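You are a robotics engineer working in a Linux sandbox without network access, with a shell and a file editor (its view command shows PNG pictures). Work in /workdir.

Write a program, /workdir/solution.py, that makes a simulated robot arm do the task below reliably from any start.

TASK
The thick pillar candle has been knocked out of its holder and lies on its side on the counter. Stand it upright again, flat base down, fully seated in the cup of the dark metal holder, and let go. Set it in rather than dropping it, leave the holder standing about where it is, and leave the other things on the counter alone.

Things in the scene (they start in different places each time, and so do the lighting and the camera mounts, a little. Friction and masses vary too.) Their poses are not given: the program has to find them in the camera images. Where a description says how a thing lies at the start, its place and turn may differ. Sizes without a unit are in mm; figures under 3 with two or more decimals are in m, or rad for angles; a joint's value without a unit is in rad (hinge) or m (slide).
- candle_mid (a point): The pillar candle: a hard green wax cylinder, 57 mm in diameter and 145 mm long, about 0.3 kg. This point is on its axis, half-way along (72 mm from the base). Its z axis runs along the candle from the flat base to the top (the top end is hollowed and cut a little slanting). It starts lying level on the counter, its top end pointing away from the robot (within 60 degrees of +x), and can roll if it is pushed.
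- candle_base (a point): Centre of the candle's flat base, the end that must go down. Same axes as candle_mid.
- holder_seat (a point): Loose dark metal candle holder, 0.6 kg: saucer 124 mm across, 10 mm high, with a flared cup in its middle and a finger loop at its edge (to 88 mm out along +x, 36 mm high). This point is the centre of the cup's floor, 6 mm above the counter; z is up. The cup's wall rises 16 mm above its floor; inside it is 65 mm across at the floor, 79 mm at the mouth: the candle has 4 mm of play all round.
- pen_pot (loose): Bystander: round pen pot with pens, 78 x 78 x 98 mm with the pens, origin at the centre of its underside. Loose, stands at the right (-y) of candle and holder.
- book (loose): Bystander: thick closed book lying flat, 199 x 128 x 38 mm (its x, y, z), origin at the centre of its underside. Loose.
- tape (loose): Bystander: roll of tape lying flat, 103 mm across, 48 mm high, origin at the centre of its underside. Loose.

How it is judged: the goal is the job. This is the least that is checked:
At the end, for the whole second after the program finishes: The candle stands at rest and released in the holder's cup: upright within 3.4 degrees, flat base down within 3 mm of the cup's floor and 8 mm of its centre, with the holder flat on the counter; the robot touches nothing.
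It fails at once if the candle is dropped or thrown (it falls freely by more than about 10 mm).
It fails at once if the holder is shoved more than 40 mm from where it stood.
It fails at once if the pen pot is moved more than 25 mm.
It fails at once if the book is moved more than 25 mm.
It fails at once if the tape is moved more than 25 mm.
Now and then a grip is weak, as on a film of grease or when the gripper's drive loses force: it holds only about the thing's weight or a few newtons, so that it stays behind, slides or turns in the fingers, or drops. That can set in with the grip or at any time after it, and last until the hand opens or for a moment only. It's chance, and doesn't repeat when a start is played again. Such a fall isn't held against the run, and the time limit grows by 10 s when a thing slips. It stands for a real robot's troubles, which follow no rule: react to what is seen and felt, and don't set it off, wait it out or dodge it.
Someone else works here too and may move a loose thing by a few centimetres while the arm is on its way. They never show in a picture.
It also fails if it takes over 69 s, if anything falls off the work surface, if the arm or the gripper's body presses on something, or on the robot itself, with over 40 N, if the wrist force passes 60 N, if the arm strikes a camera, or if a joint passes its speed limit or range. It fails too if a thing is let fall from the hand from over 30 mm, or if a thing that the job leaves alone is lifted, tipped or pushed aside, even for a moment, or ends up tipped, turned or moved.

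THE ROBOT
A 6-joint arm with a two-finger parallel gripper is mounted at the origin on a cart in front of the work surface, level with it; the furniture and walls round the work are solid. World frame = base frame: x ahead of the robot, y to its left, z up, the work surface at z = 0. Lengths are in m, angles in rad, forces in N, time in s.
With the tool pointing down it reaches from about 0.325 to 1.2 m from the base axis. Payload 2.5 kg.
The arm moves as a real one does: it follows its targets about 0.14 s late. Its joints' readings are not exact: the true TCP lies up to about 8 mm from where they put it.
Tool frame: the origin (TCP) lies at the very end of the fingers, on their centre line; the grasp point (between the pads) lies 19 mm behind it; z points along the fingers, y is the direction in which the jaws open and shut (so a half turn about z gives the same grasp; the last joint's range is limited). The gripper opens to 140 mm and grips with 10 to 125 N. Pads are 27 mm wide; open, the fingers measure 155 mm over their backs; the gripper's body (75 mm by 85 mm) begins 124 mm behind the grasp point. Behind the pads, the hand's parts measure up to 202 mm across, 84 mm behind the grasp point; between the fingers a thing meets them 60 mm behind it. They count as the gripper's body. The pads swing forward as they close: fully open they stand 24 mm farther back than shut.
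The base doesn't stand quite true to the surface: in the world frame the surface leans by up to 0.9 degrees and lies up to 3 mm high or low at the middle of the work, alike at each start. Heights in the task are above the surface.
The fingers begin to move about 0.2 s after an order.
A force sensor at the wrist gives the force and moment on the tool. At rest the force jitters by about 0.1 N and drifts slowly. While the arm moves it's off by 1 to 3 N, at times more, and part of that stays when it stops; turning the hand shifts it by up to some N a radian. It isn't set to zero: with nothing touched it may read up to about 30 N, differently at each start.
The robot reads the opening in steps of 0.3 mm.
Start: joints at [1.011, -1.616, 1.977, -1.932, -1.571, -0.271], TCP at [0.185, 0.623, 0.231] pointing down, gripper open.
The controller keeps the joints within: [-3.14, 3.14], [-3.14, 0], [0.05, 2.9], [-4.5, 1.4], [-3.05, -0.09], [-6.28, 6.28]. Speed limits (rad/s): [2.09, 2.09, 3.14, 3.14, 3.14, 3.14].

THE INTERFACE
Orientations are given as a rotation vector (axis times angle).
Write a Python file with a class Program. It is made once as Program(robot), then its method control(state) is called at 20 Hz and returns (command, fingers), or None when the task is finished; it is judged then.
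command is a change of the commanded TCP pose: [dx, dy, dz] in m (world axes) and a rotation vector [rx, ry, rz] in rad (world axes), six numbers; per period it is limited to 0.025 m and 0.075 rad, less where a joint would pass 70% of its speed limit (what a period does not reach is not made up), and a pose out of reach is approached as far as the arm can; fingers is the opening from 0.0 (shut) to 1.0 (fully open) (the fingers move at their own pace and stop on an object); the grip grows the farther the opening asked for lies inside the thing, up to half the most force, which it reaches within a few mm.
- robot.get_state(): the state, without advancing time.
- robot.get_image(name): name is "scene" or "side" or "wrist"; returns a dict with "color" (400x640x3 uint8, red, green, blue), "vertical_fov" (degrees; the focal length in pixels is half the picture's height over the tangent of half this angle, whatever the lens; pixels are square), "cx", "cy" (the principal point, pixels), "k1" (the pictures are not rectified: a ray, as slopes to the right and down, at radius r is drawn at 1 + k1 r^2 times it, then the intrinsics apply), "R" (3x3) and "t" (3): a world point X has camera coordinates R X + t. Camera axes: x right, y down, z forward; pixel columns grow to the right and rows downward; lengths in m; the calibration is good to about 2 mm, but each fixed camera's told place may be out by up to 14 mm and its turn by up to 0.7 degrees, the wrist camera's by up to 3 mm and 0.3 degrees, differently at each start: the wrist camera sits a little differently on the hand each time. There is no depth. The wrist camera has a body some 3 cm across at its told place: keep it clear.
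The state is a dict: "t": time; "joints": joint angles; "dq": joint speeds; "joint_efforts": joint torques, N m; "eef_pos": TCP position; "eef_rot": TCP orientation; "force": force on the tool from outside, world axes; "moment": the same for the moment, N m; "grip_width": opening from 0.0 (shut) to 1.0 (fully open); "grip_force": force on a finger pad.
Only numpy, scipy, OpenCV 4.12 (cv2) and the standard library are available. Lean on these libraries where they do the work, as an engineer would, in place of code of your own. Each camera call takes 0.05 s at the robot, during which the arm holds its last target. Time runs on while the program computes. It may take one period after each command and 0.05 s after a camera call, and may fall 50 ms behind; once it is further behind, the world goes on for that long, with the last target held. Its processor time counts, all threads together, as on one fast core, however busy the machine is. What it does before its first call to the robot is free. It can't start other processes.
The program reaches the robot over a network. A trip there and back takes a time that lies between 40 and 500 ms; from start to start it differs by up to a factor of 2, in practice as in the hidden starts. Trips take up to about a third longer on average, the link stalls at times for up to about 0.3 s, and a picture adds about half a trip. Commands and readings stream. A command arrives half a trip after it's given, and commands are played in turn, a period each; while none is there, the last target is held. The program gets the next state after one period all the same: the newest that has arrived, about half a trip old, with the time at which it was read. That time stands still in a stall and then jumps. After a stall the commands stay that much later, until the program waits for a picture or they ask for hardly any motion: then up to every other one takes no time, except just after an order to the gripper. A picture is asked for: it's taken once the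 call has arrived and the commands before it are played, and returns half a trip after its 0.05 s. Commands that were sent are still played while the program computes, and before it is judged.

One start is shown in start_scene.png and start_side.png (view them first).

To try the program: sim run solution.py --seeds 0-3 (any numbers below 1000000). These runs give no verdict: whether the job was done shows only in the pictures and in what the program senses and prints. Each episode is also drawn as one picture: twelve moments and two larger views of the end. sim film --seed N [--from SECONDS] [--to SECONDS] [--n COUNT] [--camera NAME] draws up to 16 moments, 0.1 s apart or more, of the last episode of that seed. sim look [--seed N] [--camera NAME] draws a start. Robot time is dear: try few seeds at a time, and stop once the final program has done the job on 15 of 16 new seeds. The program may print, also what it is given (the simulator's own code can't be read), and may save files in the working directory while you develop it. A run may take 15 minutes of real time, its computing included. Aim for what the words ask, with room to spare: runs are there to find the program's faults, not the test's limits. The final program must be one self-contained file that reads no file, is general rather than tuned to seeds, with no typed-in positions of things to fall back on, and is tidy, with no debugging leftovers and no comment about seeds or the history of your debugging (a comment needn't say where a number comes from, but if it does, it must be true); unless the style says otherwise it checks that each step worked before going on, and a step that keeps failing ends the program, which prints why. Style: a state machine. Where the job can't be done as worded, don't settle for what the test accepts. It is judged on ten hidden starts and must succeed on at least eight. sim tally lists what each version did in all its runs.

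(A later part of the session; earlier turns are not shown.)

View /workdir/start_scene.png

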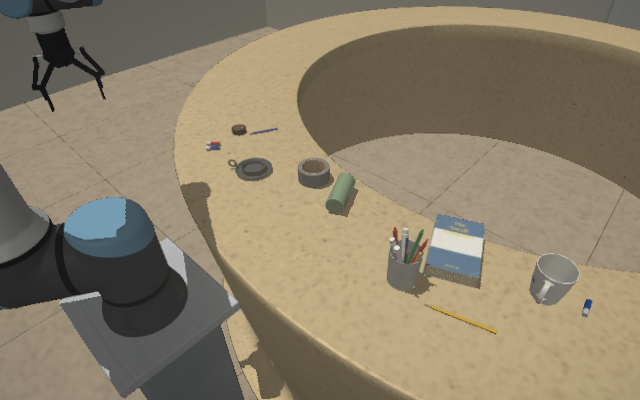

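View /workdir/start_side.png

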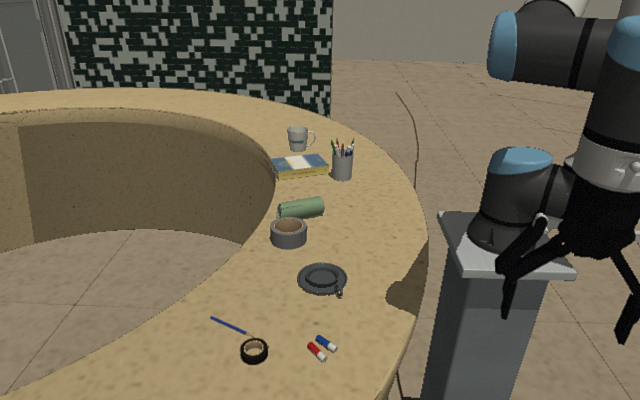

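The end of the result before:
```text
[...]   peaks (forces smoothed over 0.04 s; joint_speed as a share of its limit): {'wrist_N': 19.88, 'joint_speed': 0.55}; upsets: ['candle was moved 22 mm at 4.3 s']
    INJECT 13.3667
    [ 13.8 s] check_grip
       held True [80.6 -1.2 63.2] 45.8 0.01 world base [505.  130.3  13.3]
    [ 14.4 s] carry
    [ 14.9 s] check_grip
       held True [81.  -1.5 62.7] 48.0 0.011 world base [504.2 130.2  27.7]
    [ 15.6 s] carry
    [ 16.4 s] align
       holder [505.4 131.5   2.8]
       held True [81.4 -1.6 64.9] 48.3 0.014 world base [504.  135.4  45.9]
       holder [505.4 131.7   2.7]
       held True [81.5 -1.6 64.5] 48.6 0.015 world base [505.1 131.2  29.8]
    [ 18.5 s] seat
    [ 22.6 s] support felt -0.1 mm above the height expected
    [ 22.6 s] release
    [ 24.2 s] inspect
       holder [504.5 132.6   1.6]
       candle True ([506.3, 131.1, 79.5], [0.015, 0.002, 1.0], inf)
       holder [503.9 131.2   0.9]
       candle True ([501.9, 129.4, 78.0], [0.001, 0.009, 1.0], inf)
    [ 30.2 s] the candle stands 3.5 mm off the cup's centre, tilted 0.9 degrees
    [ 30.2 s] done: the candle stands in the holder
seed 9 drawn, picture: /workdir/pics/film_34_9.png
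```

```bash
cd /workdir; sed -n 1,470p solution.py
```

```bash
cd /workdir; sed -n '471,$p' solution.py; awk 'length>115{print FILENAME": "FNR": "length}' solution.py; python3 -m pyflakes solution.py
```

```text
"""Stand a fallen pillar candle back in its holder.

The hand grips the candle at a slant, so that it stays clear of the counter both
when the candle lies and when it stands, and so that the wrist camera sees the
candle's base and the holder in one picture while setting it in.
"""
from collections import Counter, namedtuple
from itertools import chain, product

import cv2
import numpy as np
from scipy.ndimage import map_coordinates
from scipy.optimize import least_squares
from scipy.spatial.transform import Rotation, Slerp

cv2.setNumThreads(1)

UP = np.array([0.0, 0.0, 1.0])
QUARTER_TURNS = Rotation.from_rotvec(np.outer([1, -1], UP) * np.pi / 2).as_matrix()

# Sizes of the things (m).
CANDLE_R, CANDLE_L = 0.0285, 0.145
TOP_SLANT = 0.0055      # the top rim rises and falls this much about its mean height
DRIP_START, DRIP = 0.05, 0.0006     # above this height, wax drips thicken it by about this much
SAUCER_R, SAUCER_H, SEAT_H, CUP_H = 0.062, 0.010, 0.006, 0.022
CUP_R = 0.042
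SAUCER_FOOT_R = 0.05
LOOP_REACH, LOOP_H = 0.088, 0.036
TAPE_R, TAPE_H = 0.0515, 0.048
POT_R, POT_H = 0.039, 0.098
PEN_TIERS = ((0.048, 0.098, 0.13), (0.058, 0.13, 0.185))   # the pens fan out: radius, from, to
BOOK_H = 0.038

# The arm: link lengths (m), joint range (rad) and joint speed limits (rad/s).
SHOULDER_H, UPPER_ARM, FOREARM = 0.1807, 0.6127, 0.57155
WRIST_SIDE, WRIST_STEP, WRIST_TO_TCP = 0.17415, 0.11985, 0.3597
JOINT_LOW = np.array([-3.0, -3.0, 0.3, -4.3, -2.75, -6.1])
JOINT_HIGH = np.array([3.0, -0.1, 2.65, 1.2, -0.4, 6.1])
JOINT_SPEED = np.array([2.09, 2.09, 3.14, 3.14, 3.14, 3.14])
PERIOD = 0.05

# The gripper (m).
FULL_OPENING = 0.140
GRASP_DEPTH = 0.019     # from the TCP back to the point between the pads
SQUEEZE = 0.044         # opening asked for while holding the candle
RELEASE_OPENING = 0.09
HELD_WIDTH = 0.050      # any narrower and the candle is gone

STANDOFF = 0.085        # distance from which the hand looks before it moves in
HOVER_GAP = 0.040       # base above the cup's floor on arrival: clears the finger loop
ENTRY_GAP = 0.021       # base above the cup's floor for the last look: clears the rim
TOUCH_FORCE, FIRM_GRIP = 4.5, 25.0      # N
CARRY_SPEED = 0.14      # m/s: slow, so that a candle that gets away doesn't roll far
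# Heights of the candle's lowest point at the start and the end of a carry, lowest first.
CARRY_HEIGHTS = ((0.025, 0.025), (0.025, 0.053), (0.053, 0.053), (0.075, 0.025), (0.075, 0.053),
                 (0.075, 0.075), (0.13, 0.075), (0.21, 0.21))
PLACEABLE_SLANT = np.radians([-5, 68])      # between the fingers and the candle's base direction

# The region in front of the robot that is searched, as a top-down map.
CELL = 0.003
MAP_X, MAP_Y = np.meshgrid(np.arange(0.2, 0.9, CELL), np.arange(-0.57, 0.7, CELL), indexing="ij")

Candle = namedtuple("Candle", "mid axis")   # axis runs from the base to the top
Pose = namedtuple("Pose", "pos rot")        # position and rotation matrix
Grasp = namedtuple("Grasp", "pose standoff opening")
Fit = namedtuple("Fit", "candle overlap cost")


def unit(v):
    return v / np.linalg.norm(v, axis=-1, keepdims=True)


def angle_between(a, b):
    return np.arccos(np.clip(a @ b, -1.0, 1.0))


def across(axis):
    """Two unit vectors square to the axis and to each other."""
    u = unit(np.cross(axis, np.eye(3)[np.argmin(np.abs(axis))]))
    return u, np.cross(axis, u)


def circle(centre, axis, radius, count=48):
    u, v = across(axis)
    angle = np.linspace(0, 2 * np.pi, count, endpoint=False)[:, None]
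    return centre + radius * (np.cos(angle) * u + np.sin(angle) * v)


def base_of(candle):
    return candle.mid - candle.axis * CANDLE_L / 2


def reversed_candle(candle):
    return Candle(candle.mid, -candle.axis)


def has_slipped(before, after):
    return (np.linalg.norm(base_of(after) - base_of(before)) > 0.008
            or angle_between(before.axis, after.axis) > 0.1)


def to_world(candle, pose):
    return Candle(pose.pos + pose.rot @ candle.mid, pose.rot @ candle.axis)


def to_tool(candle, pose):
    return Candle(pose.rot.T @ (candle.mid - pose.pos), pose.rot.T @ candle.axis)


def candle_shape(candle, count=48, slant=0.0, start=0.0, radius=CANDLE_R):
    """Points on the top rim and on a ring `start` above the base.

    `slant` points to the high side of the top, in units of TOP_SLANT.
    """
    ring = circle(np.zeros(3), candle.axis, radius, count)
    length = CANDLE_L + TOP_SLANT * (np.sum(ring * slant, axis=1, keepdims=True) / radius - 1)
    return base_of(candle) + np.vstack([ring + start * candle.axis, ring + length * candle.axis])


def holder_shape(foot):
    return np.vstack([circle(foot + UP * SAUCER_H, UP, SAUCER_R),
                      circle(foot, UP, SAUCER_FOOT_R)])


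# ---------------------------------------------------------------- vision

def opened(mask, size):
    kernel = cv2.getStructuringElement(cv2.MORPH_ELLIPSE, (size, size))
    return cv2.morphologyEx(mask.astype(np.uint8), cv2.MORPH_OPEN, kernel) > 0


def grown(mask, size):
    return cv2.dilate(mask.astype(np.uint8), np.ones((size, size), np.uint8)) > 0


def largest_blob(mask):
    count, labels, stats, _ = cv2.connectedComponentsWithStats(mask.astype(np.uint8))
    if count < 2:
        return np.zeros_like(mask)
    return labels == 1 + np.argmax(stats[1:, cv2.CC_STAT_AREA])


class Picture:
    """A camera image, split by hue relative to the counter so that shadows drop out."""

    def __init__(self, image, counter_colour=None):
        rgb = image["color"].astype(np.float32)
        self.size = rgb.shape[:2]
        self.R, self.t, self.k1 = np.asarray(image["R"]), np.asarray(image["t"]), image["k1"]
        self.eye = -self.R.T @ self.t
        self.focal = self.size[0] / 2 / np.tan(np.radians(image["vertical_fov"]) / 2)
        self.centre = np.array([image["cx"], image["cy"]])
        self.counter_colour = self.median_colour(rgb) if counter_colour is None else counter_colour

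        red, green, blue = cv2.split(rgb / self.counter_colour)
        light = (red + green + blue) / 3
        self.green = green - 0.81 * red - 0.19 * blue   # nil on the counter and on grey things
        self.blue = blue - (red + green) / 2            # nil on the counter
        light, green, blue = (cv2.GaussianBlur(x, (0, 0), 1.0)
                              for x in (light, self.green, self.blue))
        greenness, blueness = green / (light + 0.02), blue / (light + 0.02)

        self.wax = opened((green > 0.035) & (greenness > 0.085) & (greenness > 0.4 * blueness)
                          & (blueness > -0.12), 5)
        # The black fingers fill part of the lower half; glare can make them fairly bright.
        self.hidden = opened((light < 0.29 * np.percentile(light[::4, ::4], 85)) & ~self.wax, 3)
        self.hidden[:self.size[0] // 2] = False
        plain = ~self.hidden & ~self.wax & (light > 0.06)
        self.tint = blueness * plain
        self.grey = np.clip((self.tint - 0.17) / 0.12, 0, 1) * (greenness < 0.12)
        self.cover = (self.tint > 0.55) & (greenness > 0.06)
        self.counter = plain & (np.abs(blueness) < 0.11)

    def median_colour(self, rgb):
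        """The prevailing colour of the surface in the middle of the searched region."""
        middle = (np.abs(MAP_X - MAP_X.mean()) < 0.15) & (np.abs(MAP_Y - MAP_Y.mean()) < 0.3)
        colours = self.from_above(rgb, 0.0)[middle]
        return np.median(colours[colours[:, 1] > 30], axis=0)

    def slopes(self, points):
        local = points @ self.R.T + self.t
        return local[..., :2] / np.maximum(local[..., 2:], 0.02)

    def pixels(self, points):
        slope = np.clip(self.slopes(points), -1.5, 1.5)
        stretch = 1 + self.k1 * (slope[..., :1] ** 2 + slope[..., 1:] ** 2)
        return self.centre + self.focal * slope * stretch

    def undistort(self, pixels):
        matrix = np.array([[self.focal, 0, self.centre[0]], [0, self.focal, self.centre[1]], [0, 0, 1]])
        return cv2.undistortPoints(np.asarray(pixels, float).reshape(-1, 1, 2), matrix,
                                   np.array([self.k1, 0, 0, 0])).reshape(-1, 2)

    def on_plane(self, pixel, height):
        ray = self.R.T @ np.append(self.undistort(pixel)[0], 1.0)
        return self.eye + ray * (height - self.eye[2]) / ray[2]

    def from_above(self, layer, height):
        """The layer as it falls on the map at the given height."""
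        grid = np.dstack([MAP_X, MAP_Y, np.full_like(MAP_X, height)])
        return cv2.remap(layer.astype(np.float32), self.pixels(grid).astype(np.float32),
                         None, cv2.INTER_LINEAR)

    def silhouette(self, points):
        mask = np.zeros(self.size, np.uint8)
        cv2.fillConvexPoly(mask, cv2.convexHull(np.round(self.pixels(points)).astype(np.int32)), 1)
        return mask > 0

    def hide_cup_wall(self, foot):
        """Mark the near half of the cup's wall, which covers the base of a candle inside."""
        wall = np.vstack([circle(foot + UP * z, UP, CUP_R) for z in (SEAT_H, CUP_H)])
        self.hidden |= self.silhouette(wall[(wall - foot)[:, :2] @ (self.eye - foot)[:2] > 0])

    def outline(self, mask, layer, beyond):
        """Sub-pixel edge points of a mask, as ray slopes, where `beyond` lies outside it."""
        contours, _ = cv2.findContours(mask.astype(np.uint8), cv2.RETR_EXTERNAL, cv2.CHAIN_APPROX_NONE)
        chains = [c[:, 0].astype(float) for c in contours if len(c) > 24]
        if not chains:
            return np.empty((0, 2))
        points = np.vstack(chains)[::2]
        along = np.vstack([np.roll(c, -4, 0) - np.roll(c, 4, 0) for c in chains])[::2]
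        along = unit(along + 1e-6)
        outward = along[:, ::-1] * [-1, 1]

        def sample(image, spots, order):
            return map_coordinates(image, [spots[..., 1], spots[..., 0]], order=order)

        steps = np.arange(-4, 5.01, 0.5)
        line = points[:, None] + steps[:, None] * outward[:, None]
        profile = sum(sample(layer, line + k * along[:, None], 1) for k in range(-2, 3))
        fall = profile[:, :-2] - profile[:, 2:]
        weight = np.maximum(fall - 0.5 * fall.max(axis=1, keepdims=True), 0) + 1e-9
        points = points + outward * (weight @ steps[1:-1] / weight.sum(axis=1))[:, None]
        keep = sample(beyond.astype(np.uint8), points + 4 * outward, 0) > 0
        return self.undistort(points[keep]) if keep.any() else np.empty((0, 2))

    def misfit(self, edge, shape):
        """Signed distance (pixels) of edge points from the outline of a convex shape."""
        corners = self.slopes(shape)
        corners = corners[cv2.convexHull(corners.astype(np.float32), returnPoints=False)[:, 0]]
        side = np.roll(corners, -1, axis=0) - corners
        normal = unit(side[:, ::-1] * [1, -1] + 1e-12)
        return self.focal * (edge @ normal.T - (corners * normal).sum(axis=1)).max(axis=1)


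def robust(residual, scale):
    """Residuals whose squares give the Cauchy loss, so they can sit beside plain priors."""
    return np.sign(residual) * np.sqrt(np.log1p((residual / scale) ** 2))


def fit_candle(picture, guesses, prior):
    """Fit the cylinder to the green outline near the guesses; None if it doesn't match.

    prior(candle) gives residuals for what else is known about it.
    """
    near = np.any([picture.silhouette(candle_shape(guess, 12)) for guess in guesses], axis=0)
    count, labels = cv2.connectedComponents(picture.wax.astype(np.uint8))
    touched = np.bincount(labels[grown(near, 21)], minlength=count)
    touched[0] = 0
    blob = (touched > max(40, 0.1 * touched.max()))[labels]
    edge = picture.outline(blob, picture.green, ~grown(picture.hidden, 5))
    if len(edge) < 20:
        return None

    def solve(guess, scale, stride, rounds):
        u, v = across(guess.axis)

        def candle(x):
            return Candle(guess.mid + 0.01 * x[:3], unit(guess.axis + 0.1 * (x[3] * u + x[4] * v)))

        def residuals(x):
            slant = x[5] * u + x[6] * v
            misfit = picture.misfit(edge[::stride], candle_shape(candle(x), 48 // min(stride, 2), slant))
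            if stride == 1:
                drips = candle_shape(candle(x), 48, slant, DRIP_START, CANDLE_R + DRIP * (1 + x[7]))
                misfit = np.minimum(misfit, picture.misfit(edge, drips + DRIP * (x[8] * u + x[9] * v)))
            # Something in front can move an edge inwards, but hardly outwards.
            outside = np.maximum(misfit - 3 * scale, 0) / (6 * scale)
            return np.concatenate([robust(misfit, scale) + np.log1p(outside), prior(candle(x)), 1.5 * x[5:]])

        result = least_squares(residuals, np.zeros(10 if stride == 1 else 7),
                               max_nfev=rounds, ftol=2e-3, xtol=1e-3)
        return result.cost, candle(result.x)

    _, best = min((solve(guess, 6.0, 4, 10) for guess in guesses), key=lambda r: r[0])
    _, best = solve(best, 2.0, 2, 6)
    cost, best = solve(best, 0.8, 1, 14)
    model = picture.silhouette(candle_shape(best))
    overlap = np.sum(model & blob & ~picture.hidden) / max(np.sum((model | blob) & ~picture.hidden), 1)
    return Fit(best, overlap, cost) if overlap > 0.78 else None


def ring_share(layer, inner, outer, facing=None):
    """For each map cell, the mean of the layer over a ring (or the half of it facing one way)."""
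    reach = int(outer / CELL) + 1
    x, y = np.mgrid[-reach:reach + 1, -reach:reach + 1] * CELL
    radius = np.hypot(x, y)
    ring = (radius >= inner) & (radius <= outer)
    if facing is not None:
        ring &= x * facing[0] + y * facing[1] > 0
    return cv2.filter2D(layer, -1, (ring / ring.sum()).astype(np.float32), borderType=cv2.BORDER_CONSTANT)


def best_cell(score, threshold, near=None):
    if near is not None:
        score = np.where(np.hypot(MAP_X - near[0], MAP_Y - near[1]) < 0.08, score, -1)
    index = np.argmax(score)
    return np.array([MAP_X.flat[index], MAP_Y.flat[index]]) if score.flat[index] > threshold else None


def find_holder(picture, known=None):
    """The centre of the holder's underside, or None. Parts of it may be hidden."""
    level = 0.0 if known is None else known[2]
    grey = picture.from_above(picture.grey, level + SAUCER_H)
    counter = picture.from_above(picture.counter, level + SAUCER_H)
    score = (ring_share(grey - counter, 0.045, 0.059) + ring_share(counter - grey, 0.066, 0.076)
             - 2 * ring_share(counter, 0.0, 0.04))
    spot = best_cell(score, 1.0 if known is None else 0.5, known)
    if spot is None:
        return None
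    foot = np.append(spot, level)
    region = picture.silhouette(circle(foot + UP * SAUCER_H, UP, SAUCER_R + 0.015))
    edge = picture.outline(opened((picture.tint > 0.14) & region, 5), picture.blue, picture.counter)
    if len(edge) < 30:
        return None
    for scale in (3.0, 0.6):
        foot = least_squares(
            lambda x: np.append(robust(picture.misfit(edge, holder_shape(x)), scale), (x[2] - level) / 0.004),
            foot, x_scale=0.01, max_nfev=15, ftol=1e-4).x
    on_rim = np.abs(picture.misfit(edge, holder_shape(foot))) < 1.2
    return foot if on_rim.sum() >= 30 and on_rim.mean() > 0.5 else None


def find_loop(picture, foot):
    """Points on the holder's finger loop."""
    radius = np.hypot(MAP_X - foot[0], MAP_Y - foot[1])
    tint = picture.from_above(picture.tint, foot[2] + LOOP_H / 2)
    hits = (radius > SAUCER_R + 0.01) & (radius < LOOP_REACH) & (tint > 0.2)
    points = np.column_stack([MAP_X[hits], MAP_Y[hits]])
    return points[::len(points) // 10 + 1]


def find_tape(picture, near=None):
    grey, counter = (picture.from_above(m, TAPE_H) for m in (picture.grey, picture.counter))
    score = (ring_share(grey - counter, 0.042, 0.049) - ring_share(grey, 0.0, 0.034)
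             - 0.5 * ring_share(grey, 0.055, 0.062))
    return best_cell(score, 0.45, near)


def find_pot(picture, others, near=None):
    """The middle of the pen pot, or None: a round foot that belongs to none of the other shapes."""
    thing = ~(picture.counter | picture.wax | picture.hidden)
    for shape in others:
        thing &= ~grown(picture.silhouette(shape), 7)
    facing = heading(np.pi / 2) if near is None else unit(picture.eye[:2] - near)
    score = (ring_share(picture.from_above(thing, 0.0), 0.0, POT_R - 0.002)
             + 0.5 * ring_share(picture.from_above(thing, POT_H / 2), 0.0, POT_R - 0.002)
             + ring_share(picture.from_above(picture.counter, 0.0), POT_R + 0.003, POT_R + 0.012, facing))
    return best_cell(score, 2.1, near)


def find_book(picture):
    """Points spread over the visible part of the book's cover."""
    cells = cv2.findNonZero(opened(picture.from_above(picture.cover, BOOK_H) > 0.5, 7).astype(np.uint8))
    cover = np.zeros(MAP_X.shape, np.uint8)
    if cells is not None:
        cv2.fillConvexPoly(cover, cv2.convexHull(cells), 1)
    inside = cv2.erode(cover, np.ones((5, 5), np.uint8))[::7, ::7] > 0
    return np.column_stack([MAP_X[::7, ::7][inside], MAP_Y[::7, ::7][inside]])


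def free_room(picture):
    """For each map cell, how far it is from the counter's edge or from anything but the candle."""
    bare = picture.from_above(picture.counter | grown(picture.wax, 7), 0.0) > 0.5
    bare = ~opened(~bare, 3)
    return CELL * cv2.distanceTransform(bare.astype(np.uint8), cv2.DIST_L2, 5)


def green_spot(picture):
    """Rough place of the candle, or None."""
    blob = largest_blob(opened(picture.wax, 9))
    if blob.sum() < 150:
        return None
    return picture.on_plane(np.argwhere(blob).mean(axis=0)[::-1], CANDLE_R)


def heading(angle):
    return np.array([np.cos(angle), np.sin(angle), 0.0])


def lowest_point(candle):
    rise = abs(candle.axis[2])
    return candle.mid[2] - rise * CANDLE_L / 2 - np.sqrt(max(1 - rise ** 2, 0)) * CANDLE_R


def resting_prior(floor):
    """The candle rests at about the given height; most likely it is level or upright."""
    def residuals(candle):
        pitch = np.arcsin(np.clip(candle.axis[2], -1, 1))
        lean = candle.axis[:2] if abs(pitch) > np.pi / 4 else np.array([pitch, 0.0])
        return np.append(1.5 * robust(lean, 0.015), 3 * robust(lowest_point(candle) - floor, 0.005))
    return residuals


def lying_prior(candle):
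    return np.array([(candle.mid[2] - CANDLE_R) / 0.002, candle.axis[2] / 0.003])


def held_prior(tool, before):
    """The candle is centred between the pads, and most likely sits there as it did before."""
    def residuals(candle):
        now = to_tool(candle, tool)
        normal = np.cross(now.axis, [0.0, 1.0, 0.0])
        return np.array([(now.mid[1] - before.mid[1]) / 0.001, (now.axis[1] - before.axis[1]) / 0.005,
                         1.5 * robust(normal @ before.axis, 0.015),
                         1.5 * robust(normal @ (now.mid - before.mid), 0.002)])
    return residuals


# ---------------------------------------------------------------- arm and hand geometry

def arm_posture(pos, rot):
    """Joint angles (elbow up; NaN out of reach) and link end points for a series of TCP poses."""
    tool_x, tool_z = rot[:, :, 0], rot[:, :, 2]
    wrist = pos - WRIST_TO_TCP * tool_z
    with np.errstate(invalid="ignore"):
        pan = np.arctan2(wrist[:, 1], wrist[:, 0]) - np.arcsin(WRIST_SIDE / np.hypot(*wrist[:, :2].T))
        ahead = np.column_stack([np.cos(pan), np.sin(pan), 0 * pan])
        left = np.cross(UP, ahead)
        step = unit(np.cross(tool_z, left))
        knuckle = wrist - WRIST_STEP * step
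        out, high = np.vecdot(knuckle, ahead), knuckle[:, 2] - SHOULDER_H
        bend = np.arccos((out ** 2 + high ** 2 - UPPER_ARM ** 2 - FOREARM ** 2) / (2 * UPPER_ARM * FOREARM))
    lift = np.arctan2(high, out) + np.arctan2(FOREARM * np.sin(bend), UPPER_ARM + FOREARM * np.cos(bend))
    pitch = np.arctan2(-step[:, 2], np.vecdot(step, ahead)) - np.pi / 2
    swing = -np.arccos(np.clip(np.vecdot(tool_z, left), -1, 1))
    spin = np.arctan2(np.vecdot(np.cross(step, tool_x), tool_z), np.vecdot(step, tool_x))
    joints = np.column_stack([pan, -lift, bend, pitch + lift - bend, swing, np.unwrap(spin)])
    shoulder = SHOULDER_H * UP + 0 * pos
    elbow = shoulder + UPPER_ARM * (np.cos(lift)[:, None] * ahead + np.sin(lift)[:, None] * UP)
    links = [(0 * pos, shoulder, 0.1), (shoulder, shoulder + 0.176 * left, 0.1),
             (shoulder + 0.176 * left, elbow + 0.176 * left, 0.07),
             (elbow + 0.039 * left, knuckle - 0.135 * left, 0.055)]
    return joints, np.stack([wrist, knuckle, knuckle - 0.135 * left], axis=1), links


def hand_balls(opening, camera):
    """The hand as balls (x, y, z, radius) in the tool frame; the body's balls come last."""
    pad, link = opening / 2 + 0.008, opening / 2 + 0.031
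    corners = [(0.0135, pad, -0.003), (0.0135, pad, -0.025), (0.0135, pad + 0.006, -0.05),
               (0.018, link, -0.075), (0.018, link, -0.103), (0.018, (link + 0.066) / 2, -0.14),
               (0.015, 0.066, -0.185)]
    balls = [(i * x, j * y, z, 0.0) for x, y, z in corners for i in (-1, 1) for j in (-1, 1)]
    balls += [(0, 0, z, 0.05) for z in (-0.16, -0.2, -0.25)] + [(*camera.pos, 0.025)]
    return np.array(balls)


def segment_distance(points, start, end):
    line = (end - start)[:, None]
    offset = points - start[:, None]
    share = np.clip(np.vecdot(offset, line) / np.vecdot(line, line), 0, 1)
    return np.linalg.norm(offset - share[..., None] * line, axis=-1)


def room(poses, balls, posts, last_joint=None):
    """Least distance of hand and wrist from the posts along the poses, up to 50 mm.

    It is -1 where the arm would leave its range, or meet itself or the counter.
    """
    joints, wrist, links = arm_posture(*poses)
```

```text
    joints[:, 5] += 0 if last_joint is None else last_joint - joints[0, 5]
    if not np.all((joints > JOINT_LOW) & (joints < JOINT_HIGH)):
        return -1.0
    hand = poses.pos[:, None] + balls[:, :3] @ poses.rot.transpose(0, 2, 1)
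    points = np.concatenate([hand, wrist], axis=1)
    radii = np.append(balls[:, 3], [0.065] * 3)
    for index, (start, end, radius) in enumerate(links):
        which = slice(-7, -3) if index == len(links) - 1 else slice(-7, -1)
        if np.min(segment_distance(points[:, which], start, end) - radii[which]) < radius + 0.025:
            return -1.0
    if np.min(points[..., 2] - radii) < -0.004:
        return -1.0
    low, high = points[..., :2].min(axis=(0, 1)) - 0.18, points[..., :2].max(axis=(0, 1)) + 0.18
    posts = posts[np.all((posts[:, :2] > low) & (posts[:, :2] < high), axis=1)]
    aside = np.hypot(points[..., :1] - posts[:, 0], points[..., 1:2] - posts[:, 1]) - posts[:, 2]
    above = np.maximum(points[..., 2:] - posts[:, 3], posts[:, 4] - points[..., 2:])
    gap = np.hypot(np.maximum(aside, 0), np.maximum(above, 0)) + np.minimum(np.maximum(aside, above), 0)
    return np.min(gap - radii[:, None], initial=0.05)


def cramp(pose):
    """A cost for poses that draw the wrist close to the robot's base."""
    return 8 * max(0.5 - np.hypot(*(pose.pos - WRIST_TO_TCP * pose.rot[:, 2])[:2]), 0)


def turn_between(a, b):
    return Rotation.from_matrix(b @ a.T).as_rotvec()


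def turn_size(a, b):
    return np.arccos(np.clip((np.sum(a * b) - 1) / 2, -1.0, 1.0))


def shifted(pose, offset):
    return Pose(pose.pos + offset, pose.rot)


def route(waypoints, per_leg=14):
    """Poses along straight legs through the waypoints."""
    knots = np.arange(len(waypoints))
    at = np.linspace(0, knots[-1], per_leg * knots[-1] + 1)
    pos = np.column_stack([np.interp(at, knots, [w.pos[i] for w in waypoints]) for i in range(3)])
    return Pose(pos, Slerp(knots, Rotation.from_matrix([w.rot for w in waypoints]))(at).as_matrix())


def trajectory(waypoints, speed, ramp):
    """One pose per period along the route, within the speed limits, with ramps of `ramp` periods."""
    path = route(waypoints)
    turns = Rotation.from_matrix(path.rot)
    durations = np.max([np.linalg.norm(np.diff(path.pos, axis=0), axis=1) / speed,
                        (turns[1:] * turns[:-1].inv()).magnitude() / 1.3,
                        np.nan_to_num(np.abs(np.diff(arm_posture(*path)[0], axis=0))
                                      / (0.55 * JOINT_SPEED)).max(axis=1)], axis=0)
    times = np.append(0, np.cumsum(durations + 1e-6))
    ticks = np.linspace(0, times[-1], int(times[-1] / PERIOD) + 2)
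    ticks = np.concatenate([np.zeros(ramp - 1), ticks[1:], np.full(ramp - 1, times[-1])])
    quats = Slerp(times, turns)(ticks).as_quat()
    quats[1:] *= np.cumprod(np.sign(np.vecdot(quats[1:], quats[:-1])))[:, None]
    series = np.column_stack([np.interp(ticks, times, p) for p in path.pos.T] + [quats])
    series = np.lib.stride_tricks.sliding_window_view(series, ramp, axis=0).mean(axis=-1)
    return [Pose(*p) for p in zip(series[:, :3], Rotation.from_quat(series[:, 3:]).as_matrix())]


def frame(axis, inward):
    return np.column_stack([axis, inward, np.cross(axis, inward)])


def grip_pose(candle, inward, slant, along):
    """The TCP pose that grips `along` above the base, the fingers at `slant` to the base direction.

    `inward` is the direction, square to the candle, from which side the hand comes.
    The camera is on the side of the base.
    """
    z = -candle.axis * np.cos(slant) + inward * np.sin(slant)
    x = -candle.axis * np.sin(slant) - inward * np.cos(slant)
    return Pose(base_of(candle) + along * candle.axis + GRASP_DEPTH * z - 0.0015 * inward,
                np.column_stack([x, np.cross(z, x), z]))


def standoff_of(pose, candle, inward, back=0.035):
    """Where the hand looks from: out to the side, and up the candle so that both ends show."""
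    return shifted(pose, back * candle.axis - STANDOFF * inward)


def inward_of(held):
    """The `inward` direction of a candle in the hand, in the tool frame."""
    return unit(np.cross([0.0, 1.0, 0.0], held.axis))


def slant_of(held):
    return np.arctan2(-held.axis[0], -held.axis[2])


def between_pads(held):
    """Whether the candle's axis passes through the pads."""
    spine = held.mid + np.linspace(-0.5, 0.5, 30)[:, None] * CANDLE_L * held.axis
    return np.any(np.all(np.abs(spine - [0, 0, -0.033]) < [0.022, 0.012, 0.038], axis=1))


def pose_for(held, goal, inward):
    """The TCP pose that brings the held candle to `goal`, the hand coming from the given side."""
    rot = frame(goal.axis, inward) @ frame(held.axis, inward_of(held)).T
    return Pose(goal.mid - rot @ held.mid, rot)


def standing_on(point):
    return Candle(point + UP * CANDLE_L / 2, UP)


def posts_of(points, radius, top, bottom=-1.0):
    """Upright cylinders, as rows of x, y, radius, top and bottom."""
    x, y = np.reshape(points, (-1, 2)).T
    return np.column_stack(np.broadcast_arrays(x, y, radius, top, bottom))


# ---------------------------------------------------------------- the state machine

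class GiveUp(Exception):
    """The job can't go on; the message says why."""


class Program:
    """Each state is a generator that yields commands and returns the next state."""

    OVERVIEW = Pose(np.array([0.6, -0.05, 0.45]), np.diag([-1.0, 1.0, -1.0]))
    OVERVIEW_SHIFTS = np.array([[0, 0, 0], [-0.04, -0.12, 0.04], [0, 0.25, 0.04]])     # tried in turn
    MAX_VISITS = 6

    def __init__(self, robot):
        self.robot = robot
        self.state = None
        self.target = None              # the commanded TCP pose
        self.opening = FULL_OPENING
        self.camera = None              # the wrist camera's pose in the tool frame
        self.counter_colour = None
        self.holder = self.tape = self.pot = None
        self.loop = self.book = np.empty((0, 2))
        self.candle = None              # where it rests, in the world
        self.level = True               # whether it is known to lie flat on the counter
        self.sureness = 0.0             # evidence that its ends are the right way round
        self.held = None                # where it sits in the hand, in the tool frame
        self.grasp = None
        self.free_room = None
        self.ill_seated = False
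        self.failed_looks = 0
        self.machine = self.run()

    def control(self, state):
        self.state = state
        return next(self.machine, None)

    def run(self):
        self.target = self.tool()
        step, visits = self.survey, Counter()
        try:
            while step is not None:
                visits[step] += 1
                if visits[step] > self.MAX_VISITS:
                    raise GiveUp(f"step '{step.__name__}' keeps failing")
                self.report(step.__name__)
                step = yield from step()
            self.report("done: the candle stands in the holder")
        except GiveUp as reason:
            self.report(f"giving up: {reason}")

    def report(self, text):
        print(f"[{self.state['t']:5.1f} s] {text}")

    # ---- moving

    def tool(self):
        return Pose(np.array(self.state["eef_pos"]), Rotation.from_rotvec(self.state["eef_rot"]).as_matrix())

    def width(self):
        return self.state["grip_width"] * FULL_OPENING

    def command(self, pose):
        change = np.append(pose.pos - self.target.pos, turn_between(self.target.rot, pose.rot))
        self.target = pose
        return change, self.opening / FULL_OPENING

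    def wait(self, periods):
        for _ in range(periods):
            yield self.command(self.target)

    def move(self, waypoints, speed=0.42, ramp=7, stop=None):
        """Move through the waypoints; False if `stop()` cut the move short."""
        for pose in trajectory([self.target] + waypoints, speed, ramp):
            if stop is not None and stop():
                return False
            yield self.command(pose)
        return True

    def settle(self):
        """Wait until the arm is seen at rest, and take up any command that fell short."""
        start = self.state["t"]
        while self.state["t"] < start + 1.6:
            yield from self.wait(1)
            if (np.linalg.norm(self.tool().pos - self.target.pos) < 0.0006
                    and np.abs(self.state["dq"]).max() < 0.01):
                return
        if np.abs(self.state["dq"]).max() < 0.01:
            self.target = self.tool()

    def resting_force(self):
        yield from self.settle()
        readings = []
        for _ in range(3):
            yield from self.wait(1)
            readings.append(self.state["force"])
        return np.mean(readings, axis=0)

    def lower_until_touch(self, gap, overrun):
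        """Go down until the wrist feels support, expected after `gap`.

        Returns how much sooner than expected it came, or None if it didn't. The target
        stays only a little below the last reported height, so that the force stays
        small however late the readings come.
        """
        zero = yield from self.resting_force()
        expected = self.target.pos[2] - gap
        while not self.let_slip():
            height = self.tool().pos[2]
            if self.state["force"][2] - zero[2] > TOUCH_FORCE:
                yield self.command(shifted(self.target, UP * max(height - self.target.pos[2], 0)))
                return height - expected
            if self.target.pos[2] < expected - overrun + 1e-6 and height < self.target.pos[2] + 0.0008:
                break
            lead = 0.002 if height > expected + 0.004 else 0.0012
            floor = max(height - lead, expected - overrun)
            yield self.command(shifted(self.target, -UP * np.clip(self.target.pos[2] - floor, 0, 0.0005)))
        return None

    def set_opening(self, opening):
        """Order the fingers and wait until they have got there or stopped on something."""
        self.opening = opening
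        start, widths = self.state["t"], {}
        first = self.width()
        while self.state["t"] < start + 2.5:
            yield from self.wait(1)
            widths[self.state["t"]] = self.width()
            recent = list(widths.values())[-4:]
            under_way = abs(self.width() - first) > 0.003
            if abs(self.width() - opening) < 0.002 or (
                    under_way and len(recent) == 4 and np.ptp(recent) < 0.0005):
                return

    def withdraw(self):
        """Open the hand and draw it back from the candle, which now rests on something."""
        self.candle, self.sureness = to_world(self.held, self.target), np.inf
        standoff, _ = self.plan_retreat(self.target)
        yield from self.wait(3)
        yield from self.set_opening(RELEASE_OPENING)
        yield from self.move([standoff], 0.15, 5)

    # ---- feeling

    def let_slip(self):
        return self.width() < HELD_WIDTH or self.state["grip_force"] < 0.3

    def firm(self):
        return abs(self.width() - 2 * CANDLE_R) < 0.006 and self.state["grip_force"] > FIRM_GRIP

    def grip_watch(self):
        """A test for whether the grip has changed, or the load has met something, since now."""
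        force, grip, width = np.array(self.state["force"]), self.state["grip_force"], self.width()
        return lambda: (self.let_slip() or abs(self.width() - width) > 0.002
                        or self.state["grip_force"] < 0.5 * grip - 2
                        or np.linalg.norm(self.state["force"] - force) > 9)

    # ---- seeing

    def look(self, pause=7):
        """A wrist picture once the arm has caught up, and the tool pose it was taken from."""
        yield from self.wait(pause)
        picture = Picture(self.robot.get_image("wrist"), self.counter_colour)
        self.counter_colour = picture.counter_colour
        if self.camera is None:
            tool = self.tool()
            self.camera = Pose(tool.rot.T @ (picture.eye - tool.pos), tool.rot.T @ picture.R.T)
        self.state = self.robot.get_state()
        rot = picture.R.T @ self.camera.rot.T
        return picture, Pose(picture.eye - rot @ self.camera.pos, rot)

    def overview(self):
        return shifted(self.OVERVIEW, self.OVERVIEW_SHIFTS[self.failed_looks % len(self.OVERVIEW_SHIFTS)])

    def look_again(self, step, reason):
        self.report(reason)
        self.failed_looks += 1
        return step

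    def note_bystanders(self, picture):
        """Update the tape and the pen pot, where the picture shows them."""
        tape = find_tape(picture, self.tape)
        self.tape = self.tape if tape is None else tape
        others = [holder_shape(self.holder)]
        if self.tape is not None:
            others.append(np.vstack([circle(np.append(self.tape, z), UP, TAPE_R) for z in (0, TAPE_H)]))
        if len(self.book):
            others.append(np.vstack([np.insert(self.book, 2, z, axis=1) for z in (0, BOOK_H)]))
        pot = find_pot(picture, others, self.pot)
        self.pot = self.pot if pot is None else pot

    def note_holder(self, picture):
        foot = find_holder(picture, self.holder)
        if foot is not None:
            self.holder, self.loop = foot, find_loop(picture, foot)
        return foot is not None

    def note_candle(self, picture, guesses):
        """Fit the resting candle, and weigh which end is the slanting top."""
        if self.level:
            prior = lying_prior
        elif self.in_cup(guesses[0]):
            prior = resting_prior(self.holder[2] + SEAT_H)
            picture.hide_cup_wall(self.holder)
        else:
            prior = resting_prior(self.holder[2])
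        fit = fit_candle(picture, guesses, prior)
        if fit is None:
            return False
        if fit.candle.axis @ guesses[0].axis < 0:
            fit = fit_candle(picture, [reversed_candle(fit.candle)], prior) or fit
        self.candle = fit.candle
        if abs(self.candle.axis[2]) > 0.7:
            self.candle = self.candle if self.candle.axis[2] > 0 else reversed_candle(self.candle)
        elif self.sureness < 25:
            other = fit_candle(picture, [reversed_candle(fit.candle)], prior)
            self.sureness += 0 if other is None else other.cost - fit.cost
            if self.sureness < 0:
                self.candle, self.sureness = other.candle, -self.sureness
        return True

    def note_held(self, picture, tool):
        """Find the candle in the hand; False if it isn't seen between the pads."""
        prior = held_prior(tool, self.held)
        pads = np.array([0.0, 0.0, -GRASP_DEPTH])
        fit = fit_candle(picture, [to_world(self.held, tool)], prior)
        if fit is None or fit.overlap < 0.88:
            guesses = []
            for angle in np.radians([0, -25, 25, -55, 55, -90]):
                turn = Rotation.from_rotvec([0, angle, 0]).as_matrix()
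                for slide in (0.0, 0.035):
                    mid = pads + turn @ (self.held.mid - slide * self.held.axis - pads)
< truncated lines 346-457 >
..._height) for rot in rots]
                + [at_height(goal, end_height), goal])

    def plan_carry(self, goals, descent):
        """Waypoints that take the held candle to the best of the goal poses, or None."""
        empty = hand_balls(2 * CANDLE_R, self.camera)
        rims = candle_shape(self.held, 8)
        body = self.held.mid + np.linspace(-0.04, 0.04, 3)[:, None] * self.held.axis
        loaded = np.vstack([np.column_stack([rims, np.zeros(len(rims))]),
                            np.column_stack([body, np.full(len(body), CANDLE_R)]), empty])
        bystanders, holder = self.bystander_posts(), self.holder_posts()
        needed = np.clip(room(route([self.target] * 2, 1), loaded, bystanders) - 0.003, 0.006, 0.022)

        axis = self.target.rot @ self.held.axis
        yaws = np.append(0, np.radians([0, 55, -55]) - np.arctan2(axis[1], axis[0]))
        travel_rots = Rotation.from_rotvec(np.outer(yaws, UP)).as_matrix() @ self.target.rot
        options = []
        for goal in goals:
            _, gap = self.plan_retreat(shifted(goal, -descent * UP))
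            if gap < 0.008:
                continue
            for rot in travel_rots:
                cost = (turn_size(self.target.rot, rot) + turn_size(rot, goal.rot)
                        + cramp(goal) + 60 * (0.035 - gap))
                options += [(cost + 20 * sum(heights) + 3 * early_turn, goal, rot, *heights, early_turn)
                            for heights, early_turn in product(CARRY_HEIGHTS, (0.1, 0.6)) if heights[1] > descent]
        for _, *option in sorted(options, key=lambda option: option[0]):
            waypoints = self.carry_route(*option)
            legs = route(waypoints[:2], 20), route(waypoints[1:-1], 3)
            if self.room_along(waypoints, empty, holder, 4) > -0.5 and all(
                    room(leg, loaded, bystanders) > needed and room(leg, loaded, holder) > 0.012 for leg in legs):
                return waypoints
        return None

    def above_seat(self, gap, inward=None):
        """The TCP pose that holds the candle upright, `gap` above the cup's floor."""
        if inward is None:
            inward = unit(self.target.rot @ inward_of(self.held) * [1, 1, 0])
        return pose_for(self.held, standing_on(self.holder + UP * (SEAT_H + gap)), inward)

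    def seat_error(self, candle):
        """Sideways offset, height and tilt of the candle's base against the cup's floor."""
        offset = base_of(candle) - self.holder
        return np.hypot(*offset[:2]), offset[2] - SEAT_H, angle_between(candle.axis, UP)

    def placeable(self):
        along = (np.array([0.0, 0.0, -GRASP_DEPTH]) - base_of(self.held)) @ self.held.axis
        return PLACEABLE_SLANT[0] < slant_of(self.held) < PLACEABLE_SLANT[1] and 0.045 < along < 0.135

    def in_cup(self, candle):
        offset, gap, tilt = self.seat_error(candle)
        return offset < 0.016 and gap < CUP_H - SEAT_H and tilt < 0.4

    # ---- states

    def survey(self):
        """Find everything from above. The candle starts level, its top away from the robot."""
        yield from self.move([self.overview()])
        yield from self.settle()
        picture, _ = yield from self.look(0)
        spot = green_spot(picture)
        self.sureness = np.inf
        if spot is None or not self.note_candle(picture, [Candle(spot, heading(a)) for a in (0, -0.8, 0.8, 1.5)]):
            return self.look_again(self.survey, "the candle isn't seen")
        self.sureness = 100 * self.candle.axis[0]
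        if not self.note_holder(picture):
            return self.look_again(self.survey, "the holder isn't seen")
        self.book, self.free_room = find_book(picture), free_room(picture)
        self.note_bystanders(picture)
        if self.tape is None or self.pot is None:
            return self.look_again(self.survey, "the tape or the pen pot isn't seen")
        return self.approach

    def approach(self):
        """Come to the standoff and look again, until the candle is seen where it's expected."""
        self.grasp = self.plan_grasp()
        for _ in range(5):
            self.opening = self.grasp.opening
            waypoints = self.plan_free_move(self.grasp.standoff)
            if waypoints is None:
                raise GiveUp("there is no clear way to the candle")
            yield from self.move(waypoints)
            picture, _ = yield from self.look()
            self.note_holder(picture)
            if not self.note_candle(picture, [self.candle]):
                self.report("the candle isn't where it was")
                return self.search
            if self.in_cup(self.candle) and not self.ill_seated:
                return self.inspect
            self.note_bystanders(picture)
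            self.grasp = self.plan_grasp()
            if (np.linalg.norm(self.grasp.standoff.pos - self.target.pos) < 0.012
                    and turn_size(self.target.rot, self.grasp.standoff.rot) < 0.1):
                return self.grip
        return self.search

    def grip(self):
        """Move in, close the fingers, and check that they hold the candle."""
        pose, standoff, opening = self.grasp
        if opening != self.opening:
            yield from self.set_opening(opening)
        zero = np.array(self.state["force"])

        def blocked():
            return np.linalg.norm(self.state["force"] - zero) > 10

        back = standoff.pos - pose.pos
        arrived = ((yield from self.move([shifted(pose, 0.85 * back), shifted(pose, 0.12 * back)], 0.11, 4, blocked))
                   and (yield from self.move([pose], 0.025, 2, blocked)))
        if arrived:
            yield from self.wait(2)
            yield from self.set_opening(SQUEEZE)
            if self.firm():
                picture, tool = yield from self.look(0)
                if self.note_candle(picture, [self.candle]):
                    self.held = to_tool(self.candle, tool)
                    return self.lift
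            self.report(f"no firm grip: {1000 * self.width():.0f} mm, {self.state['grip_force']:.0f} N")
            yield from self.set_opening(opening)
        else:
            self.report("the fingers met something on the way in")
        yield from self.move([standoff], 0.15, 3)
        return self.approach

    def lift(self):
        """Raise the candle a little and check that it came along."""
        before = self.held
        yield from self.move([shifted(self.target, 0.02 * UP)], 0.08, 5)
        picture, tool = yield from self.look(5)
        seen = not self.let_slip() and self.note_held(picture, tool)
        if seen and self.firm() and not has_slipped(before, self.held):
            self.level = self.ill_seated = False
            return self.carry if self.placeable() else self.put_down
        self.report("the candle slipped as it was lifted")
        if not self.let_slip():
            now = to_world(self.held, self.target)
            rest = Candle(now.mid, self.candle.axis)
            rest = Candle(rest.mid + UP * max(lowest_point(self.candle) + 0.004 - lowest_point(rest), 0), rest.axis)
            yield from self.move([pose_for(self.held, rest, self.target.rot @ inward_of(before))], 0.04, 4)
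            yield from self.lower_until_touch(lowest_point(rest) - lowest_point(self.candle), 0.003)
        yield from self.set_opening(self.grasp.opening)
        yield from self.move([self.grasp.standoff], 0.15, 4)
        return self.approach

    def carry(self):
        """Take the candle to the holder and turn it upright over the cup."""
        goals = [self.above_seat(HOVER_GAP, heading(a)) for a in np.radians(np.arange(0, 360, 22.5))]
        waypoints = self.plan_carry(goals, HOVER_GAP)
        if waypoints is None:
            self.report("there is no clear way to the holder with this grip")
            return self.put_down
        if (yield from self.move(waypoints, CARRY_SPEED, 9, self.grip_watch())):
            return self.align
        return self.check_grip

    def check_grip(self):
        """Something changed on the way: see how the candle sits, and go on or take a new grip."""
        before = self.held
        picture, tool = yield from self.look()
        seen = not self.let_slip() and self.note_held(picture, tool)
        if not seen:
            return self.put_down if self.firm() else self.search
        unsure = has_slipped(before, self.held) or not self.firm()
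        still_level = to_world(self.held, tool).axis[2] < 0.5
        return self.carry if self.placeable() and not (unsure and still_level) else self.put_down

    def align(self):
        """Centre the base just above the cup, seeing both in one picture."""
        for _ in range(6):
            picture, tool = yield from self.look()
            before = self.held
            if self.let_slip():
                return self.search
            holder_seen = self.note_holder(picture)
            if not self.note_held(picture, tool):
                self.report("the candle isn't seen in the hand")
                return self.check_grip
            if not holder_seen:
                self.report("the holder isn't seen")
                yield from self.move([shifted(self.target, 0.02 * UP)], 0.08, 4)
                continue
            offset, gap, tilt = self.seat_error(to_world(self.held, tool))
            if has_slipped(before, self.held):
                self.report("the candle has slipped in the fingers")
            if gap < 0.011 and offset < 0.007 and tilt < 0.09:
                return self.seat
            if not self.placeable():
                return self.put_down
            if gap < ENTRY_GAP + 0.004 and offset < 0.003 and tilt < 0.03:
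                yield from self.move([self.above_seat(gap)], 0.03, 2)
                return self.seat
            if offset < 0.012 and tilt < 0.1:
                waypoints = [self.above_seat(max(gap, ENTRY_GAP)), self.above_seat(ENTRY_GAP)]
            else:
                waypoints = [shifted(self.target, UP * max(HOVER_GAP - gap, 0)), self.above_seat(HOVER_GAP)]
            if self.room_along(waypoints, hand_balls(2 * CANDLE_R, self.camera), self.posts()) < 0.005:
                return self.carry
            yield from self.move(waypoints, 0.08, 4)
        raise GiveUp("the candle can't be lined up with the cup")

    def seat(self):
        """Lower the candle until the cup's floor bears it."""
        _, gap, _ = self.seat_error(to_world(self.held, self.target))
        early = yield from self.lower_until_touch(gap, 0.007)
        if self.let_slip():
            return self.search
        if early is None:
            self.report("no support felt")
            before = self.held
            picture, tool = yield from self.look(2)
            # A candle that slides up through a weak grip is resting on the floor all the same.
            if self.note_held(picture, tool) and (self.held.mid - before.mid) @ before.axis > 0.004:
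                if abs(self.seat_error(to_world(self.held, tool))[1]) < 0.004:
                    return self.release
            return self.align
        self.report(f"support felt {1000 * early:.1f} mm above the height expected")
        if early < 0.005:
            return self.release
        yield from self.move([shifted(self.target, UP * (ENTRY_GAP + 0.002))], 0.05, 4)
        return self.align

    def release(self):
        """Let go and draw back."""
        yield from self.withdraw()
        return self.inspect

    def inspect(self):
        """Check that the candle stands in the cup.

        A picture shows lean and offset well only across its line of sight, so two are taken.
        """
        normals, offsets = [], []
        for second in (False, True):
            if second:
                yield from self.move(self.plan_side_view())
            picture, _ = yield from self.look()
            self.note_holder(picture)
            if not self.note_candle(picture, [self.candle]):
                return self.search
            if not self.in_cup(self.candle):
                return self.approach
            normals.append(unit(np.cross(self.candle.axis, self.candle.mid - picture.eye)))
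            offsets.append(normals[-1] @ (base_of(self.candle) - self.holder - SEAT_H * UP))
        tilt = np.degrees(np.arccos(abs(unit(np.cross(*normals))[2])))
        offset = np.linalg.norm(np.linalg.solve(np.array(normals)[:, :2], offsets))
        self.report(f"the candle stands {1000 * offset:.1f} mm off the cup's centre, tilted {tilt:.1f} degrees")
        self.ill_seated = tilt > 3.0 or offset > 0.007
        return self.approach if self.ill_seated else None

    def put_down(self):
        """Set the candle on a bare part of the counter, to take a better grip on it."""
        mid = to_world(self.held, self.target).mid
        spot = best_cell(np.minimum(self.free_room, 0.12) - 0.08 * np.hypot(MAP_X - mid[0], MAP_Y - mid[1]), 0.0)
        if spot is None:
            raise GiveUp("there is no room to put the candle down")
        point = np.append(spot, 0.018)
        if slant_of(self.held) < np.radians(30):
            goals = [pose_for(self.held, standing_on(point), heading(a)) for a in np.radians(np.arange(0, 360, 30))]
        else:
            goals = [pose_for(self.held, Candle(point + CANDLE_R * UP, heading(a)), -UP)
                     for a in np.radians(np.arange(-60, 61, 30))]
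        waypoints = self.plan_carry(goals, 0.018)
        if waypoints is None:
            raise GiveUp("there is no clear way to put the candle down")
        if not (yield from self.move(waypoints, CARRY_SPEED, 8, self.grip_watch())):
            return self.check_grip
        early = yield from self.lower_until_touch(0.018, 0.012)
        if early is None and (self.firm() or self.let_slip()):
            return self.check_grip
        yield from self.withdraw()
        return self.approach

    def search(self):
        """Find the candle anew after it got away: it may lie either way round, lean or stand."""
        if self.opening == SQUEEZE:
            yield from self.wait(3)
            if self.firm():
                return self.check_grip
        self.opening, self.level = 0.1, False
        yield from self.wait(5)
        yield from self.move([shifted(self.target, UP * max(0.25 - self.target.pos[2], 0.01)), self.overview()])
        picture, _ = yield from self.look()
        self.note_holder(picture)
        self.note_bystanders(picture)
        spot = green_spot(picture)
        if spot is None:
            return self.look_again(self.search, "the candle isn't seen")
        upright = standing_on(picture.on_plane(picture.pixels(spot), CANDLE_L / 2) * [1, 1, 0])
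        self.sureness = 0.0
        if not self.note_candle(picture, [upright] + [Candle(spot, heading(a)) for a in (0, -0.8, 0.8, 1.5)]):
            return self.look_again(self.search, "the candle can't be made out")
        return self.approach
solution.py: 884: 118
solution.py: 924: 119
solution.py: 1034: 117
solution.py: 1064: 116
solution.py: 1184: 116
```

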